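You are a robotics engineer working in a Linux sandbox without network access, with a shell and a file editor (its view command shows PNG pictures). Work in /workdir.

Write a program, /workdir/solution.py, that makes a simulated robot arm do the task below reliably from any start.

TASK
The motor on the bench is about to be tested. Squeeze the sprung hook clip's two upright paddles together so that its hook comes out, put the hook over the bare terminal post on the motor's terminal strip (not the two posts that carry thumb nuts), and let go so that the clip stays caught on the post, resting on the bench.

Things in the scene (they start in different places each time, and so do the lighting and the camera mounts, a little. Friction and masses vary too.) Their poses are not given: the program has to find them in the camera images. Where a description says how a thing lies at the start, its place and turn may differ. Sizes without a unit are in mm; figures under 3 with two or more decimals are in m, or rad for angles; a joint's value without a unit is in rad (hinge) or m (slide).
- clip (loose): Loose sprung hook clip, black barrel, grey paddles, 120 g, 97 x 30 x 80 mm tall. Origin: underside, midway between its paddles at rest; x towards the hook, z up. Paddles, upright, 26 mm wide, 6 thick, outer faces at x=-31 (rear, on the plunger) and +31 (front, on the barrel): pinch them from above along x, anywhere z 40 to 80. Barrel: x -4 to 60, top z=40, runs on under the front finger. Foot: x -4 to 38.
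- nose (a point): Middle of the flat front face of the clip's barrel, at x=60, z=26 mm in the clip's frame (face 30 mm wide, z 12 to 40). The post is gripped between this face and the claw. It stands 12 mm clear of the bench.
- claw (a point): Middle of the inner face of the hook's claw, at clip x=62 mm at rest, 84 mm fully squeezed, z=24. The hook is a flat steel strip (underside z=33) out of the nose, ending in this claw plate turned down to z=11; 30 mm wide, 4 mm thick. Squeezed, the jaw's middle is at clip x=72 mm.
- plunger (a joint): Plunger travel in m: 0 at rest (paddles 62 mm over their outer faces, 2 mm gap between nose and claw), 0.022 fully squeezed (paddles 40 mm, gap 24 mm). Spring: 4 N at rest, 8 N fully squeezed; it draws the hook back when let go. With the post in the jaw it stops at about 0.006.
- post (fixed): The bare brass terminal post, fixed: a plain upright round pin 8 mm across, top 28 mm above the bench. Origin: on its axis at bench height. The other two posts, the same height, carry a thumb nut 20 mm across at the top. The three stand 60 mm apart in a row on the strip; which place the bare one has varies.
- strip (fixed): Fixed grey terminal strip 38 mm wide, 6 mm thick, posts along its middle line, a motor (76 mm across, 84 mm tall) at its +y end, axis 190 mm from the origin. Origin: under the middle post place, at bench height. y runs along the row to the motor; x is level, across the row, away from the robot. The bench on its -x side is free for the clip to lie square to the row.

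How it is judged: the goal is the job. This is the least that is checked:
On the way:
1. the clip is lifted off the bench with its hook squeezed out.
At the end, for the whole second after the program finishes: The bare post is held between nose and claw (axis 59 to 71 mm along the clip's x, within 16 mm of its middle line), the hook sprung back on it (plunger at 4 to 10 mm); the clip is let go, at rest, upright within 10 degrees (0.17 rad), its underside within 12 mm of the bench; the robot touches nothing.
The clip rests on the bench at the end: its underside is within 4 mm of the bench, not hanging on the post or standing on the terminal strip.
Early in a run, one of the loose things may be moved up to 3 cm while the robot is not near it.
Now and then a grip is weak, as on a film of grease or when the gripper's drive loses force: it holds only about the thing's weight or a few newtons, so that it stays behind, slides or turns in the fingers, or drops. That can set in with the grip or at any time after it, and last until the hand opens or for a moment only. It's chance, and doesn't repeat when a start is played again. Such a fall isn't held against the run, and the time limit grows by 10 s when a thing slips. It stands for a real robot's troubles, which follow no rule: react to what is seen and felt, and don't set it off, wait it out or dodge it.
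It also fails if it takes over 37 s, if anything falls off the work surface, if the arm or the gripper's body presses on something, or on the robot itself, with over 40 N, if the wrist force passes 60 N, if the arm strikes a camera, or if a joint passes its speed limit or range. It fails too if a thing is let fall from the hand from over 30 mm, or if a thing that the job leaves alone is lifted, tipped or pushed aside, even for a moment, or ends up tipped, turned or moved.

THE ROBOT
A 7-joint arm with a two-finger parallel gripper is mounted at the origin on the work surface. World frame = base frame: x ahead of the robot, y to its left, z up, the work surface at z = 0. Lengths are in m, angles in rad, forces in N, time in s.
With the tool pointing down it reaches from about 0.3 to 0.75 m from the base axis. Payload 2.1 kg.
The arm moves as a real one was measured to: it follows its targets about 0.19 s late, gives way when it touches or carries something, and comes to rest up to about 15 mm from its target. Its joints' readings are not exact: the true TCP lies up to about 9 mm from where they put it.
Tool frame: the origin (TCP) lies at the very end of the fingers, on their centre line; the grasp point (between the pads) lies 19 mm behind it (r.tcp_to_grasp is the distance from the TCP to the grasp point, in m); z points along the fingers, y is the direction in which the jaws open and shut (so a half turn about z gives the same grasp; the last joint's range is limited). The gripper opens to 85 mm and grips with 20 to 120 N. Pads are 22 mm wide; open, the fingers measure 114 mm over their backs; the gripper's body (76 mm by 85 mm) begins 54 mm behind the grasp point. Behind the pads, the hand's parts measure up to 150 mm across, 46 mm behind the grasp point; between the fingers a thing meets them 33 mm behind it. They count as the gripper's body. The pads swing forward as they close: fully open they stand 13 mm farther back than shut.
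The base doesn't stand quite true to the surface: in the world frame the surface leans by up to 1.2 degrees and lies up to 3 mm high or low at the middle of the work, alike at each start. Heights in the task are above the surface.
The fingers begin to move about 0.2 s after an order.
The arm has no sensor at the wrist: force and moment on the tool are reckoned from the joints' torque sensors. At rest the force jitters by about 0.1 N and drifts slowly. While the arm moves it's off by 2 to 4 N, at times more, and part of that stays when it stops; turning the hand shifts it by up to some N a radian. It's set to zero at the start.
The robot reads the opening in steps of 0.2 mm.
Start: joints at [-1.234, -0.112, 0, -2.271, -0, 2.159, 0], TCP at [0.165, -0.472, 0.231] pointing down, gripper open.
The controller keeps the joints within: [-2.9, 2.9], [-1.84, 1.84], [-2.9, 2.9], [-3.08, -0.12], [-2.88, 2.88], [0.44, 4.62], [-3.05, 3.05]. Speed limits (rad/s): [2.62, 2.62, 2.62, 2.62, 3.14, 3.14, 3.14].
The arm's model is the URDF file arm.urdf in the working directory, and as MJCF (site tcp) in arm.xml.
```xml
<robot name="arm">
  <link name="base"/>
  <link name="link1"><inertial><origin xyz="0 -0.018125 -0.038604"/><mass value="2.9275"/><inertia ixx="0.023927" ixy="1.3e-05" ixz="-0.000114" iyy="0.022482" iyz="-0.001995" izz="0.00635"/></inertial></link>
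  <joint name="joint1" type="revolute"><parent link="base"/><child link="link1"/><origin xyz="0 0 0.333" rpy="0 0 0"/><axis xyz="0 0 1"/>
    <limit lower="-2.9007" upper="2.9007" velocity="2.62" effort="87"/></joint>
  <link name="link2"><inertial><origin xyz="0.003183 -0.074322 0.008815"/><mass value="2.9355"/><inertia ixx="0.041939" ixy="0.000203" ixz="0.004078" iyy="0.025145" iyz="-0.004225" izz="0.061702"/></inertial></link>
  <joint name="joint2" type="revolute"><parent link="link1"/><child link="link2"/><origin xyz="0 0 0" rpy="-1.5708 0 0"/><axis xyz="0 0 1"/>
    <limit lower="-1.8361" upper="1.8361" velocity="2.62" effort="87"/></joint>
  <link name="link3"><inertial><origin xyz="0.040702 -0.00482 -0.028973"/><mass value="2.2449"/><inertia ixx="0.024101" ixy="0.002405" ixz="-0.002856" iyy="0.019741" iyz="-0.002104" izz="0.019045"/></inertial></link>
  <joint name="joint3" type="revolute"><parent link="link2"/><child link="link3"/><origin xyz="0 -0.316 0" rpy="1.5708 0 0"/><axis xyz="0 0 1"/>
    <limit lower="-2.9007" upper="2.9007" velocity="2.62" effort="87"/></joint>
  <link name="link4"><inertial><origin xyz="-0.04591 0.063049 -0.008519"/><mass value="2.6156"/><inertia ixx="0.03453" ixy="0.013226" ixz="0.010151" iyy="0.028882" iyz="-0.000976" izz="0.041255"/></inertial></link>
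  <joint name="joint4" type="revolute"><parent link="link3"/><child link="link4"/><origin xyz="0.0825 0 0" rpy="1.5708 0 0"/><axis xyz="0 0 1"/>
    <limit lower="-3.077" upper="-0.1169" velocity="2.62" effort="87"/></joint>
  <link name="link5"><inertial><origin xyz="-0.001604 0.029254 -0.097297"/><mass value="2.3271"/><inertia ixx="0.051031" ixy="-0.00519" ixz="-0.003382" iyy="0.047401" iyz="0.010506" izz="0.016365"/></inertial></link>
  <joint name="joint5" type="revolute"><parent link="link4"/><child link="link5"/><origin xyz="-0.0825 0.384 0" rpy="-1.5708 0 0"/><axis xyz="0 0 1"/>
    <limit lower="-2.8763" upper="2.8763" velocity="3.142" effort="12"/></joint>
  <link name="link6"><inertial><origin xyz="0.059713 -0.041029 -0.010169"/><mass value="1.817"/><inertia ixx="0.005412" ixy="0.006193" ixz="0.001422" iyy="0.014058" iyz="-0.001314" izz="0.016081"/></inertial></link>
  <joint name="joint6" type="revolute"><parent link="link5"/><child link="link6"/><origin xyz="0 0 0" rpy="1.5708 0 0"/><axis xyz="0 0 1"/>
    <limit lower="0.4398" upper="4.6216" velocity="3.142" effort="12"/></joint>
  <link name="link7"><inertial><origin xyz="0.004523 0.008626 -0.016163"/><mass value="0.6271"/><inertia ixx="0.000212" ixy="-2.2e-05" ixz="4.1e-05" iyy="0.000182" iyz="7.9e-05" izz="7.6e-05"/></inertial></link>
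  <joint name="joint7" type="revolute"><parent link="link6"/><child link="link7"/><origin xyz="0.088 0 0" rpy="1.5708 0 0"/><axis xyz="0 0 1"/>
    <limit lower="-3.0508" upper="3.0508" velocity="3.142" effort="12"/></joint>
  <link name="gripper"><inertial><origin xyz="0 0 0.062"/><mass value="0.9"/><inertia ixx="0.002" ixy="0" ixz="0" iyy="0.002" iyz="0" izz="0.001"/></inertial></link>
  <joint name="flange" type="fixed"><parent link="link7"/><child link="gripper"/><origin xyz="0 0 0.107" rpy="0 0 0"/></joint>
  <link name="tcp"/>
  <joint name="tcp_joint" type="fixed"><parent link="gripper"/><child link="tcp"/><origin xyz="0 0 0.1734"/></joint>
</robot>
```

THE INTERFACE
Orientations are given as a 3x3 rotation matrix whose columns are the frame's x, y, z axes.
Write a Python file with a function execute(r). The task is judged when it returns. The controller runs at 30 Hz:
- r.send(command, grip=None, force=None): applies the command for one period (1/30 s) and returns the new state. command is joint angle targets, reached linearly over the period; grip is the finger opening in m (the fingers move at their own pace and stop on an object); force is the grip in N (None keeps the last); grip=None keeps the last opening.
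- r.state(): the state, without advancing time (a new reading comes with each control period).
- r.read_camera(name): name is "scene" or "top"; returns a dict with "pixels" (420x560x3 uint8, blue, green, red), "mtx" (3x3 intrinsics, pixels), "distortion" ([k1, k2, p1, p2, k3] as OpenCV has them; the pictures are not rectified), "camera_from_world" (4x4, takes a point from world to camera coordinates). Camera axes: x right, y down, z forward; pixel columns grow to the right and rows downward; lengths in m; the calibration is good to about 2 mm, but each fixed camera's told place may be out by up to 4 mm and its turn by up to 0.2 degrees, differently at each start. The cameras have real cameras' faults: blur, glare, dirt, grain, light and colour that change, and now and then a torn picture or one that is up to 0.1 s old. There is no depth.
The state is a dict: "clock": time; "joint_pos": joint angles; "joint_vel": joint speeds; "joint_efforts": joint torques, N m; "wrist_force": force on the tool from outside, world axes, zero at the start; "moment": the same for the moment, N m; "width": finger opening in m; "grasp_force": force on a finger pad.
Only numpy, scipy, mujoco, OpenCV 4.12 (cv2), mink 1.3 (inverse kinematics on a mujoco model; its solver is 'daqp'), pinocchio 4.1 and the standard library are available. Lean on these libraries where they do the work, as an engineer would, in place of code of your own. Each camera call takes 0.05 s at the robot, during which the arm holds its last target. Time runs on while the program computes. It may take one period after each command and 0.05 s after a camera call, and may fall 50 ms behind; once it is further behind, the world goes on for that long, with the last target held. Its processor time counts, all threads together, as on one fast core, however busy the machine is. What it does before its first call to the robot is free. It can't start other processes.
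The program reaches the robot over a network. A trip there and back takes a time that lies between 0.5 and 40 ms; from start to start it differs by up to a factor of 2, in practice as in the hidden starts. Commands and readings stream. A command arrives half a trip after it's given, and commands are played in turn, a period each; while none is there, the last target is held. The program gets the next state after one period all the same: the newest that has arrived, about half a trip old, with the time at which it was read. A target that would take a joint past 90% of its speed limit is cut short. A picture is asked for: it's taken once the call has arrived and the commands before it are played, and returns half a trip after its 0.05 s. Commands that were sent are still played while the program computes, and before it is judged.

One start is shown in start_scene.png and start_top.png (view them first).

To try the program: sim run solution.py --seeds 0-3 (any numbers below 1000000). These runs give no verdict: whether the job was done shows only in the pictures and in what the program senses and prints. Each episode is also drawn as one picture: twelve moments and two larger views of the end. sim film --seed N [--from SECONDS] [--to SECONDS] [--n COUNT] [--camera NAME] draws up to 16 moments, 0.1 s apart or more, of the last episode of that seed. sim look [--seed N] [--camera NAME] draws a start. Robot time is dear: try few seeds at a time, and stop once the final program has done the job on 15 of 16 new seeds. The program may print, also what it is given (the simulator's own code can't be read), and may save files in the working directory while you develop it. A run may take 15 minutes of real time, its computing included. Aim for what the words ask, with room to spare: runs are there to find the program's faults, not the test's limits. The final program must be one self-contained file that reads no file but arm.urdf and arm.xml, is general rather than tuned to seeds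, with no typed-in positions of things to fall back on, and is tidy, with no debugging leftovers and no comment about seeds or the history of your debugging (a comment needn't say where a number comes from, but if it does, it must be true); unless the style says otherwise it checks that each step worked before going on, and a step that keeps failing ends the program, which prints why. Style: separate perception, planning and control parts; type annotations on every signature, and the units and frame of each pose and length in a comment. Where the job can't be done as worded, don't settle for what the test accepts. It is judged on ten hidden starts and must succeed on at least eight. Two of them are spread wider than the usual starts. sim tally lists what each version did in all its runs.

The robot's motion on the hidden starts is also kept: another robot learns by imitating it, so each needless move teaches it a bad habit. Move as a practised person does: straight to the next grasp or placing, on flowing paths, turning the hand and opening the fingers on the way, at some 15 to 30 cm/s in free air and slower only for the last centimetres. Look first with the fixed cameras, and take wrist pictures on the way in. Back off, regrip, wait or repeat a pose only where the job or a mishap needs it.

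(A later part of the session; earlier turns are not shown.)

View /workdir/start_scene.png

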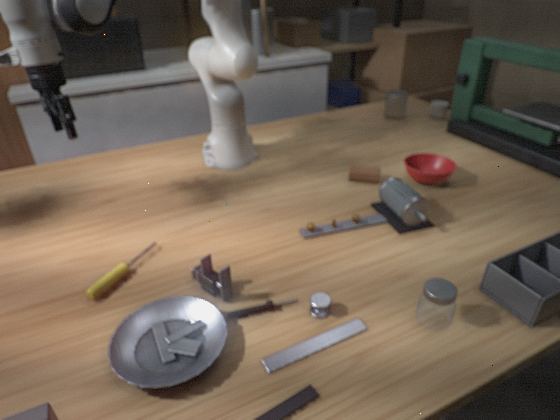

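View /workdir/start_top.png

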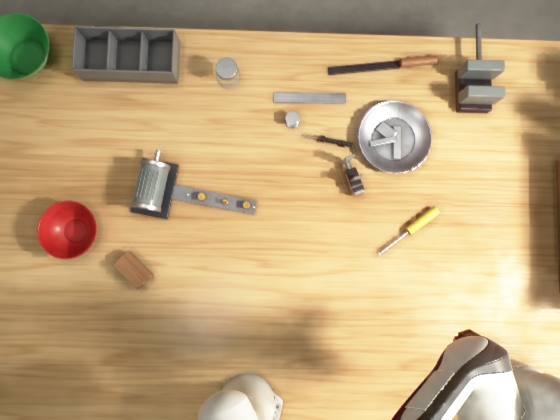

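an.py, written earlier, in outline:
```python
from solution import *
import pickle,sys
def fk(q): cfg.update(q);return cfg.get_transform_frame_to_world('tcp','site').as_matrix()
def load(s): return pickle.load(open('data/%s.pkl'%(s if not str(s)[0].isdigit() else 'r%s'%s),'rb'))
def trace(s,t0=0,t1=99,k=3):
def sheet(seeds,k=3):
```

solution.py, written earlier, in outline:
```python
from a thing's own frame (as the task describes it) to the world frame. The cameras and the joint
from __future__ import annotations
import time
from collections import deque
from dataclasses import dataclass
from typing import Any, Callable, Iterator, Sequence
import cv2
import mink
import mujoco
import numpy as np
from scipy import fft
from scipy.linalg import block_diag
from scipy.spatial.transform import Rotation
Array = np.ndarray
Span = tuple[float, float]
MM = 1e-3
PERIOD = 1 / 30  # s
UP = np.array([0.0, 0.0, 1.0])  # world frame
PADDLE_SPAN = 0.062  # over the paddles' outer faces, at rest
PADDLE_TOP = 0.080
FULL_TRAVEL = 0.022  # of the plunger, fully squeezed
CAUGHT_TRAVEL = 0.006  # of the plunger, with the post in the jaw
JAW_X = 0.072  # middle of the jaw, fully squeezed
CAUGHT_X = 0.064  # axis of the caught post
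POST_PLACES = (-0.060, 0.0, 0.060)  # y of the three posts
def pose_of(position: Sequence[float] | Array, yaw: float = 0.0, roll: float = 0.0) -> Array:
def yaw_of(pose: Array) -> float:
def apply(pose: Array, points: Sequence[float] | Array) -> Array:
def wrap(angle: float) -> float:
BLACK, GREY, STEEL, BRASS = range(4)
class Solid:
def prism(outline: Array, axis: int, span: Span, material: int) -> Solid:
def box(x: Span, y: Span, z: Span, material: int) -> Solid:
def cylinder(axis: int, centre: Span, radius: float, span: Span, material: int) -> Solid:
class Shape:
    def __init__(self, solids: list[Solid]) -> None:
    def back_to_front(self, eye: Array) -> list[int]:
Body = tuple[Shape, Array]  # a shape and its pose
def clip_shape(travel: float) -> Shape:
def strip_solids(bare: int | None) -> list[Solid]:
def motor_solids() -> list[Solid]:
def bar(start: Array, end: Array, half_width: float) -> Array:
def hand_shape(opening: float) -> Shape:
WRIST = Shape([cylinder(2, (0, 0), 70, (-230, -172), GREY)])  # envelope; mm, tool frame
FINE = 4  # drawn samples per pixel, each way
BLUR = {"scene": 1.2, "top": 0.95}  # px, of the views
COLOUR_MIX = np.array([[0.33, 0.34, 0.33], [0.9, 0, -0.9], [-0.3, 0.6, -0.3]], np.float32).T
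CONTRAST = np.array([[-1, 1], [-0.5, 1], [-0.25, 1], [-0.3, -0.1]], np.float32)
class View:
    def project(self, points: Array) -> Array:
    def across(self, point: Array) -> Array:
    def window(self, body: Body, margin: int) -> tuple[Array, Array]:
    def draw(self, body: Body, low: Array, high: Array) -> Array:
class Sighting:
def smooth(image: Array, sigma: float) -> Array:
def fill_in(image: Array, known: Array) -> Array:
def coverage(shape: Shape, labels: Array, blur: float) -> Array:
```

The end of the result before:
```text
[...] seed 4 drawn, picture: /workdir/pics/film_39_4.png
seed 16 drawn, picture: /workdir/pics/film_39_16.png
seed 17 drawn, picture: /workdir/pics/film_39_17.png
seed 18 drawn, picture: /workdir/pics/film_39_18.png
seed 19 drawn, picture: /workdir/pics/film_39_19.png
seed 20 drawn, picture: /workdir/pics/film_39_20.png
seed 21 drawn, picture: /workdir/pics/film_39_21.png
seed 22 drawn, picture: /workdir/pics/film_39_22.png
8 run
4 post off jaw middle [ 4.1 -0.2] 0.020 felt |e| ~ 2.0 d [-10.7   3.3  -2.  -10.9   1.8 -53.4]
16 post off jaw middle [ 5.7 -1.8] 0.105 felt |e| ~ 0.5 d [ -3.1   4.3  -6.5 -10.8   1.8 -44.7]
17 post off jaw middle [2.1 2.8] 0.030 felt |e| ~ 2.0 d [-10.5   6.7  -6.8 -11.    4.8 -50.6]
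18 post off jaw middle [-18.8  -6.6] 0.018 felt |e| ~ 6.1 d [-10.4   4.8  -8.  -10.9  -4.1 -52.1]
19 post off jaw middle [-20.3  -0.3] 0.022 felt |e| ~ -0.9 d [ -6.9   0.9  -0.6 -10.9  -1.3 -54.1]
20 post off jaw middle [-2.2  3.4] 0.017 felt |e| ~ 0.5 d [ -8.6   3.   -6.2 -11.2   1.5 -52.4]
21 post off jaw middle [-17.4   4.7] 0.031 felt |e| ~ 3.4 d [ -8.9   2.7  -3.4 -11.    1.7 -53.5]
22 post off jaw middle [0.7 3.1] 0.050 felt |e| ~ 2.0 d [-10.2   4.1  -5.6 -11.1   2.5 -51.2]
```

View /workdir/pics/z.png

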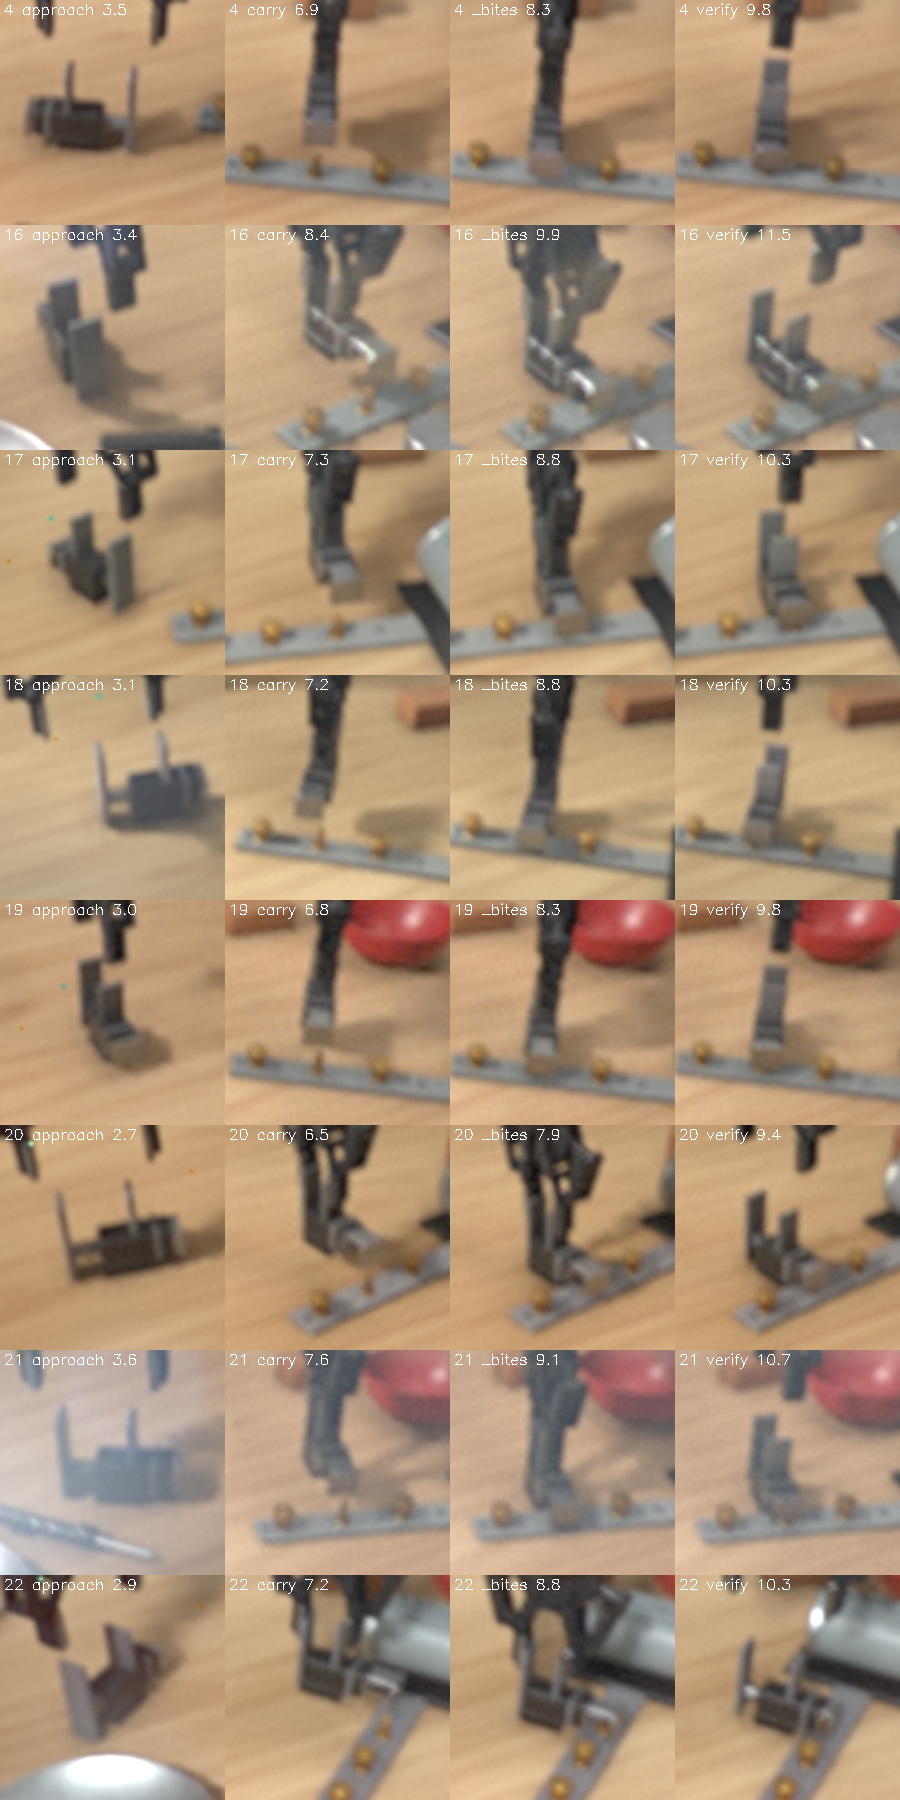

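```bash
cd /workdir; cat >> an.py <<'E'
def felt(d):
    """post's place along the strip's x in the joints' frame, from the finger force at release"""
    X=d['post'][:3,0];L=d['L'];i=max(k for k,l in enumerate(L) if l[3]['width']<.040);L=L[i+1:i+25]
    w=np.array([l[3]['width'] for l in L]);r=np.array([l[3]['grasp_force'] for l in L])/(7.4-(w-.04)*172)
    x=np.array([fk(l[3]['joint_pos'])[:3,3]@X for l in L]);F=np.array([l[3]['wrist_force']@X for l in L])
    a=np.argmax((r<.75)&(w>.0415));b=np.argmax(r<.2);sg=-np.sign(F[a:max(b,a+1)].mean()-F[b+2:b+5].mean())
    m=lambda v,k:(v[k]+v[max(k-1,0)])/2
    return m(x,a)+.061-sg*(.056-m(w,a))/2,m(x,b)+.061-sg*(m(w,b)-.056)/2,x[0]+.061
E
cat > t12.py <<'E'
from an import *
import solution as S
cv2.setNumThreads(1);no=lambda:0;O=[]
for s in [*range(4,12),*range(16,int(sys.argv[1]))]:
    d=load(s);names=[e[0] for e in d['EV']];ph='sight_held_clip' if 'sight_held_clip' in names else 'carry'
    if 'recover' in names:continue
    def vw(ph):
        F=[f for f in d['F'] if f[0]==ph][:2];return make_view('scene',[f[2] for f in F]),fk(F[1][3]['joint_pos']),F[1][3]['width']
    tr=Tracker();e=d['EV'][names.index('carry')];X=d['post'][:3,0]
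    v,T,w=vw('approach');tr.see_hand(v,T,w,(clip_shape(0),e[3]),no);tr.note_grip(e[4],e[3]);tr.note_travel();d0=tr.mean.copy()
    v,T,w=vw(ph);p1,p2,act=felt(d);true=(p1+p2)/2
    def err():st=station_over_post(d['post'],0,yaw_of(T),tr);return st[:3]@X+.061-true
    e0=err();tr.see_hand(v,T,w,(clip_shape(.022),tr.clip(T)),no);e1=err();tr.see_clip(v,T,w,no);e2=err()
    Tt=d['EV'][names.index('_bites' if '_bites' in names else 'let_go')][4];st=station_over_post(d['post'],0,yaw_of(T),tr)
    ray=T[:3,3]-v.eye;ang=np.degrees(np.arccos(-ray[:2]@X[:2]/np.linalg.norm(ray[:2])))
    o=np.array([e0,e1,e2,act-true,p1-p2,Tt[2,3]-st[2],Tt[2,3]-e[4][2,3]-d['post'][2,3]+e[3][2,3]])*1e3;O.append(o);print('%2d view %2.0f'%(s,ang),o,(tr.mean-d0)*1e3,tr.mean[:3]*1e3)
print('forward error: blind, +hand, +clip, as run | felt spread | gap, gap blind');print(np.mean(O,0),np.std(O,0))
E
OMP_NUM_THREADS=1 python3 t12.py 23; python3 -c "
from an import *
trace(18,8.3,9.3,1);trace(17,4.2,4.8,1)"
```

```text
 4 view  3 [-1.4  0.8  1.9  2.5 -0.3  1.1  1.2] [-4.3 -0.2 -0.7  0.1  4.8  0.6] [-10.7   3.3  -2. ]
 5 view 39 [-2.6 -1.   3.5  4.8 -1.2  0.4 -0. ] [-5.9  2.  -2.5 -0.1  4.9  2.8] [-11.3   4.3  -6.1]
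 6 view 21 [-0.9 -0.2  0.7  1.7  0.5  2.2  2.3] [-1.6  0.4 -0.8  0.1  3.3  0.7] [-8.8  1.3 -2.6]
 7 view 21 [-2.7 -1.8  1.   2.2 -0.1  1.7  1.6] [-3.5  0.9 -1.4 -0.1 -4.1  1.5] [-8.7  4.9 -4.2]
 8 view 63 [-4.1 -3.   1.   2.2  0.7  2.2  1.9] [-6.1  1.6 -4.3 -0.1  7.4  4.6] [ -8.9   3.9 -11. ]
 9 view 76 [-3.4 -0.5  0.7  1.2 -0.2  1.9  1.2] [-5.4  0.4 -2.3  0.   3.1  3.1] [-11.2   4.1  -4.1]
10 view 13 [-3.6 -1.9  3.7  7.1 -0.9 -0.6 -1.2] [-6.7  2.5 -1.9 -0.3 -3.6  2.4] [-11.2   8.9  -5. ]
11 view  2 [-4.4 -5.   2.7  5.4 -0.  -0.4 -0.9] [-8.6  1.3 -3.6 -0.3 -3.5  4.2] [-14.5   1.8  -6.7]
16 view 42 [-4.4 -4.4 -4.2 -2.8 -1.   7.2 -0.6] [-0.5 -0.9 -1.1  0.2  3.5  9. ] [-3.1  4.3 -6.5]
17 view 15 [-5.7 -4.8  0.9  2.3 -0.7  1.7  1.5] [-5.8  3.2 -2.8 -0.   7.3  3. ] [-10.5   6.7  -6.8]
18 view  8 [-0.7  1.5  4.9  5.9 -0.6 -0.7 -0.8] [-8.  -0.3 -1.6  0.1 -7.1  1.7] [-10.4   4.8  -8. ]
19 view  2 [ 1.9  1.6 -0.   0.3 -1.8  2.3  2.4] [-0.3 -3.2  0.2  0.1 -2.  -0.4] [-6.9  0.9 -0.6]
20 view 39 [-3.6 -1.   1.5  2.3  0.7  1.2  0.9] [-4.8 -1.3 -1.1 -0.2 -1.6  1.4] [-8.6  3.  -6.2]
21 view 20 [-0.2  2.6  3.3  3.7 -0.5 -0.2 -0.4] [-4.3 -1.4 -0.2 -0.  -1.2  0.3] [-8.9  2.7 -3.4]
22 view 72 [-7.4 -3.  -1.5 -1.4 -0.1  0.9  0.5] [-5.7 -1.8 -2.2 -0.1  1.4  2.7] [-10.2   4.1  -5.6]
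forward error: blind, +hand, +clip, as run | felt spread | gap, gap blind
[-2.9 -1.3  1.3  2.5 -0.4  1.4  0.6] [2.3 2.3 2.2 2.6 0.7 1.9 1.2]
8.31 _lower   ref [462.9 118.   61. ] act [462.4 118.1  66.1] tilt [-0.1 -0. ] [ 8.5 21.9 -1.3 46.9 14.6] F [2.2 1.3 1. ] 38.1 41
8.34 _lower   ref [462.9 118.   59.5] act [462.4 118.1  64.8] tilt [-0.1 -0. ] [ 8.5 22.8 -0.9 47.  14.5] F [2.2 1.3 1.1] 38.1 41
8.38 _lower   ref [462.9 118.   58. ] act [462.4 118.1  63.4] tilt [-0.1 -0. ] [ 8.5 23.6 -0.5 47.1 14.4] F [2.2 1.4 0.6] 38.1 41
8.41 _lower   ref [462.9 118.   56.5] act [462.4 118.1  62. ] tilt [-0. -0.] [ 8.5 24.2 -0.3 47.2 14.4] F [2.4 0.7 0.5] 38.1 41
8.44 _lower   ref [462.9 118.   55. ] act [462.5 118.1  60.6] tilt [-0. -0.] [ 8.4 24.7 -0.1 47.3 14.3] F [3.  1.3 0.3] 38.1 41
8.47 _lower   ref [462.9 118.   53.5] act [462.5 118.1  59.1] tilt [-0. -0.] [ 8.4 24.9  0.1 47.4 14.2] F [2.8 1.3 0.4] 38.1 41
8.51 _lower   ref [462.9 118.   52. ] act [462.5 118.1  57.6] tilt [-0. -0.] [ 8.4 25.   0.2 47.4 14.1] F [3.  1.5 0.6] 38.1 41
8.54 _lower   ref [462.9 118.   50.5] act [462.5 118.1  56. ] tilt [-0. -0.] [ 8.4 25.4  1.1 46.8 14. ] F [2.8 1.2 1.3] 38.1 41
8.57 _lower   ref [462.9 118.   49. ] act [462.5 118.1  54.5] tilt [-0. -0.] [ 8.4 26.3  3.1 45.7 13.9] F [2.5 1.1 1.3] 38.1 41
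8.61 _lower   ref [462.9 118.   47.5] act [462.6 118.1  52.9] tilt [-0. -0.] [ 8.3 27.7  6.  43.7 13.9] F [-5.6  3.7 37.6] 38.1 45
8.64 _lower   ref [462.9 118.   46. ] act [463.6 118.7  53.3] tilt [0.2 0. ] [ 7.8 33.4  9.4 42.2 13.5] F [2.4 1.9 1.3] 38.1 41
8.68 _lower   ref [462.9 118.   44.5] act [464.  118.9  53. ] tilt [0.3 0.1] [ 7.  41.3 13.8 41.3 13.1] F [ 0.3  2.1 10. ] 38.1 42
8.71 _lower   ref [462.9 118.   43.1] act [464.1 119.1  53. ] tilt [0.3 0.1] [ 6.6 49.3 19.2 41.9 12.9] F [-0.4  0.6  8.2] 38.1 42
8.79 _bites   ref [464.1 119.1  53. ] act [464.2 119.1  53. ] tilt [0.3 0.1] [ 9.1 14.3 23.9  2.5 16.3] F [-0.6  1.  11. ] 38.1 42
8.82 _bites   ref [464.1 119.1  52.9] act [464.2 119.1  53. ] tilt [0.3 0.1] [ 9.1 18.4 24.9  4.  16.2] F [-1.   1.1 11.5] 38.1 42
8.86 _bites   ref [464.1 119.1  52.5] act [464.4 119.1  53.1] tilt [0.3 0.1] [ 9.1 22.1 25.4  5.6 16.1] F [-0.7  0.4  7.6] 38.1 42
8.89 _bites   ref [464.1 119.1  52. ] act [464.8 119.2  53.3] tilt [0.3 0.1] [ 9.1 22.9 24.7  6.4 15.8] F [1.8 0.6 0. ] 38.1 41
8.93 _bites   ref [464.1 119.1  51.5] act [465.1 119.3  53.3] tilt [0.4 0.1] [ 9.1 20.9 23.   6.2 15.6] F [ 1.4  0.5 -0.1] 38.1 41
8.96 _bites   ref [464.1 119.1  51. ] act [465.4 119.4  53.2] tilt [0.4 0.1] [ 9.  20.4 21.7  6.8 15.4] F [-0.1  0.6  4.6] 38.1 42
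8.99 _bites   ref [464.1 119.1  50.5] act [465.7 119.5  53. ] tilt [0.4 0.1] [ 8.9 20.6 20.3  8.1 15.2] F [ 1.2  0.2 -0.3] 39.7 10
9.03 _bites   ref [464.1 119.1  50. ] act [465.7 119.5  52.6] tilt [0.3 0.1] [ 8.9 20.5 19.   9.8 15.1] F [1.7 0.6 0.5] 42.3 7
9.06 _bites   ref [464.1 119.1  49.6] act [465.6 119.6  52.1] tilt [0.3 0.1] [ 8.7 19.4 17.7 11.3 15.1] F [-1.7  4.7  5.7] 45.0 4
9.09 _bites   ref [464.1 119.1  49.2] act [465.4 120.3  51.9] tilt [0.3 0.1] [ 7.2 15.8 16.1 11.4 14.7] F [-1.2  4.1  4.2] 47.8 3
9.12 _bites   ref [464.1 119.1  49.1] act [465.  121.6  51.8] tilt [0.2 0.1] [ 3.3 13.8 15.2 11.3 13. ] F [-0.7  3.4  3.4] 50.6 3
9.16 _bites   ref [464.1 119.1  49. ] act [464.5 123.   51.7] tilt [0.2 0.1] [-1.9 14.9 15.1 12.3  9.8] F [-0.5  2.7  2.8] 53.4 3
9.19 _bites   ref [464.1 119.1  49. ] act [464.1 124.3  51.5] tilt [0.2 0.1] [-7.3 18.1 15.7 14.1  5.9] F [ 0.7  1.  -0.1] 56.4 2
9.22 _bites   ref [464.1 119.1  49. ] act [463.9 124.9  51.3] tilt [0.2 0. ] [-11.2  19.   15.6  15.2   2.5] F [2.6 0.7 1.1] 59.1 0
9.26 let_go   ref [464.1 119.1  49. ] act [463.8 124.8  51.1] tilt [0.2 0. ] [-12.8  18.8  15.4  15.7   0.7] F [ 3.3 -0.1  1.7] 59.4 0
9.29 let_go   ref [464.1 119.1  49. ] act [463.8 124.4  50.9] tilt [0.1 0. ] [-12.9  18.4  15.3  16.    0.1] F [1.2 1.9 3.9] 59.6 1
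4.21 grip     ref [ 459.6 -143.2   49.1] act [ 459.6 -142.9   48.7] tilt [ 0. -0.] [-12.7   3.6  -1.5  22.6  10.6] F [ 1.8 -0.1  1.5] 81.5 0
4.24 grip     ref [ 459.6 -143.2   49.1] act [ 459.5 -142.9   48.6] tilt [ 0. -0.] [-12.8   3.3  -1.4  22.5  10.5] F [ 1.8 -0.1  1.6] 77.2 0
4.28 grip     ref [ 459.6 -143.2   49.1] act [ 459.6 -142.9   48.7] tilt [ 0. -0.] [-12.8   3.3  -1.4  22.1  10.5] F [ 2.4 -0.3  2.1] 72.8 0
4.31 grip     ref [ 459.6 -143.2   49.1] act [ 459.9 -143.    48.8] tilt [ 0.1 -0. ] [-12.8   3.2  -1.4  20.8  10.5] F [ 2.6 -0.2  1.9] 68.1 0
4.34 grip     ref [ 459.6 -143.2   49.1] act [ 460.1 -143.1   48.8] tilt [ 0.1 -0. ] [-12.8   3.2  -1.4  19.4  10.4] F [ 2.2 -0.1  1.8] 63.5 0
4.38 grip     ref [ 459.6 -143.2   49.1] act [ 460.2 -143.2   49.1] tilt [ 0.1 -0. ] [-12.7   3.7  -1.3  18.7  10.3] F [-2.8 -0.3 16. ] 58.7 7
4.41 grip     ref [ 459.6 -143.2   49.1] act [ 460.7 -143.7   50.2] tilt [ 0.3 -0.1] [-11.9   6.3  -1.3  18.5  10.3] F [ 1.4 -0.4  3.1] 53.6 6
4.44 grip     ref [ 459.6 -143.2   49.1] act [ 461.1 -144.1   51.1] tilt [ 0.4 -0.1] [-10.8   9.9  -1.2  18.3  10.3] F [-2.9 -0.2 10.2] 48.5 9
4.47 grip     ref [ 459.6 -143.2   49.1] act [ 461.5 -144.5   51.9] tilt [ 0.5 -0.1] [-9.8 13.1 -1.1 18.1 10.2] F [-3.7 -0.3 15.1] 43.4 10
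4.51 grip     ref [ 459.6 -143.2   49.1] act [ 461.8 -144.9   52.7] tilt [ 0.5 -0.2] [-8.8 16.2 -1.1 17.9 10.2] F [-8.5  0.9 31.7] 38.6 39
4.54 carry    ref [ 461.8 -144.9   52.7] act [ 462.1 -145.1   53.3] tilt [ 0.6 -0.2] [-11.4   2.2  13.8 -17.7  11.3] F [0.7 0.  0.5] 38.1 41
4.58 carry    ref [ 461.8 -144.9   53. ] act [ 461.8 -145.    52.9] tilt [ 0.6 -0.2] [-11.3 -15.1  12.4 -35.8  11.3] F [-0.7 -0.6  8.5] 38.1 44
4.61 carry    ref [ 461.8 -144.9   53.8] act [ 462.  -145.2   53. ] tilt [ 0.6 -0.2] [-11.1 -35.7  10.5 -56.3  11.4] F [ 0.6 -0.1  2. ] 38.1 42
4.64 carry    ref [ 461.8 -144.9   55.2] act [ 462.  -145.2   53.1] tilt [ 0.6 -0.2] [-10.9 -49.    9.8 -69.2  11.4] F [ 0.  -0.2  0.9] 38.1 42
4.67 carry    ref [ 461.8 -144.9   57.3] act [ 462.  -145.2   53.2] tilt [ 0.6 -0.2] [-10.9 -56.   11.8 -77.7  11.3] F [ 0.6 -0.4 -1.1] 38.1 41
4.71 carry    ref [ 461.8 -144.9   59.8] act [ 461.5 -145.    53.5] tilt [ 0.4 -0.1] [-10.8 -57.9  17.3 -83.9  11.3] F [ 0.3 -0.8 -1.5] 38.1 41
4.74 carry    ref [ 461.8 -144.9   62.6] act [ 461.1 -144.9   54.4] tilt [ 0.3 -0.1] [-10.8 -55.3  23.2 -85.5  11.3] F [ 0.6 -0.6 -2.2] 38.1 41
4.78 carry    ref [ 461.8 -144.9   65.4] act [ 460.8 -144.8   55.9] tilt [ 0.1 -0. ] [-10.8 -52.9  23.6 -81.5  11.2] F [ 0.5 -0.9 -2.7] 38.1 41
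```

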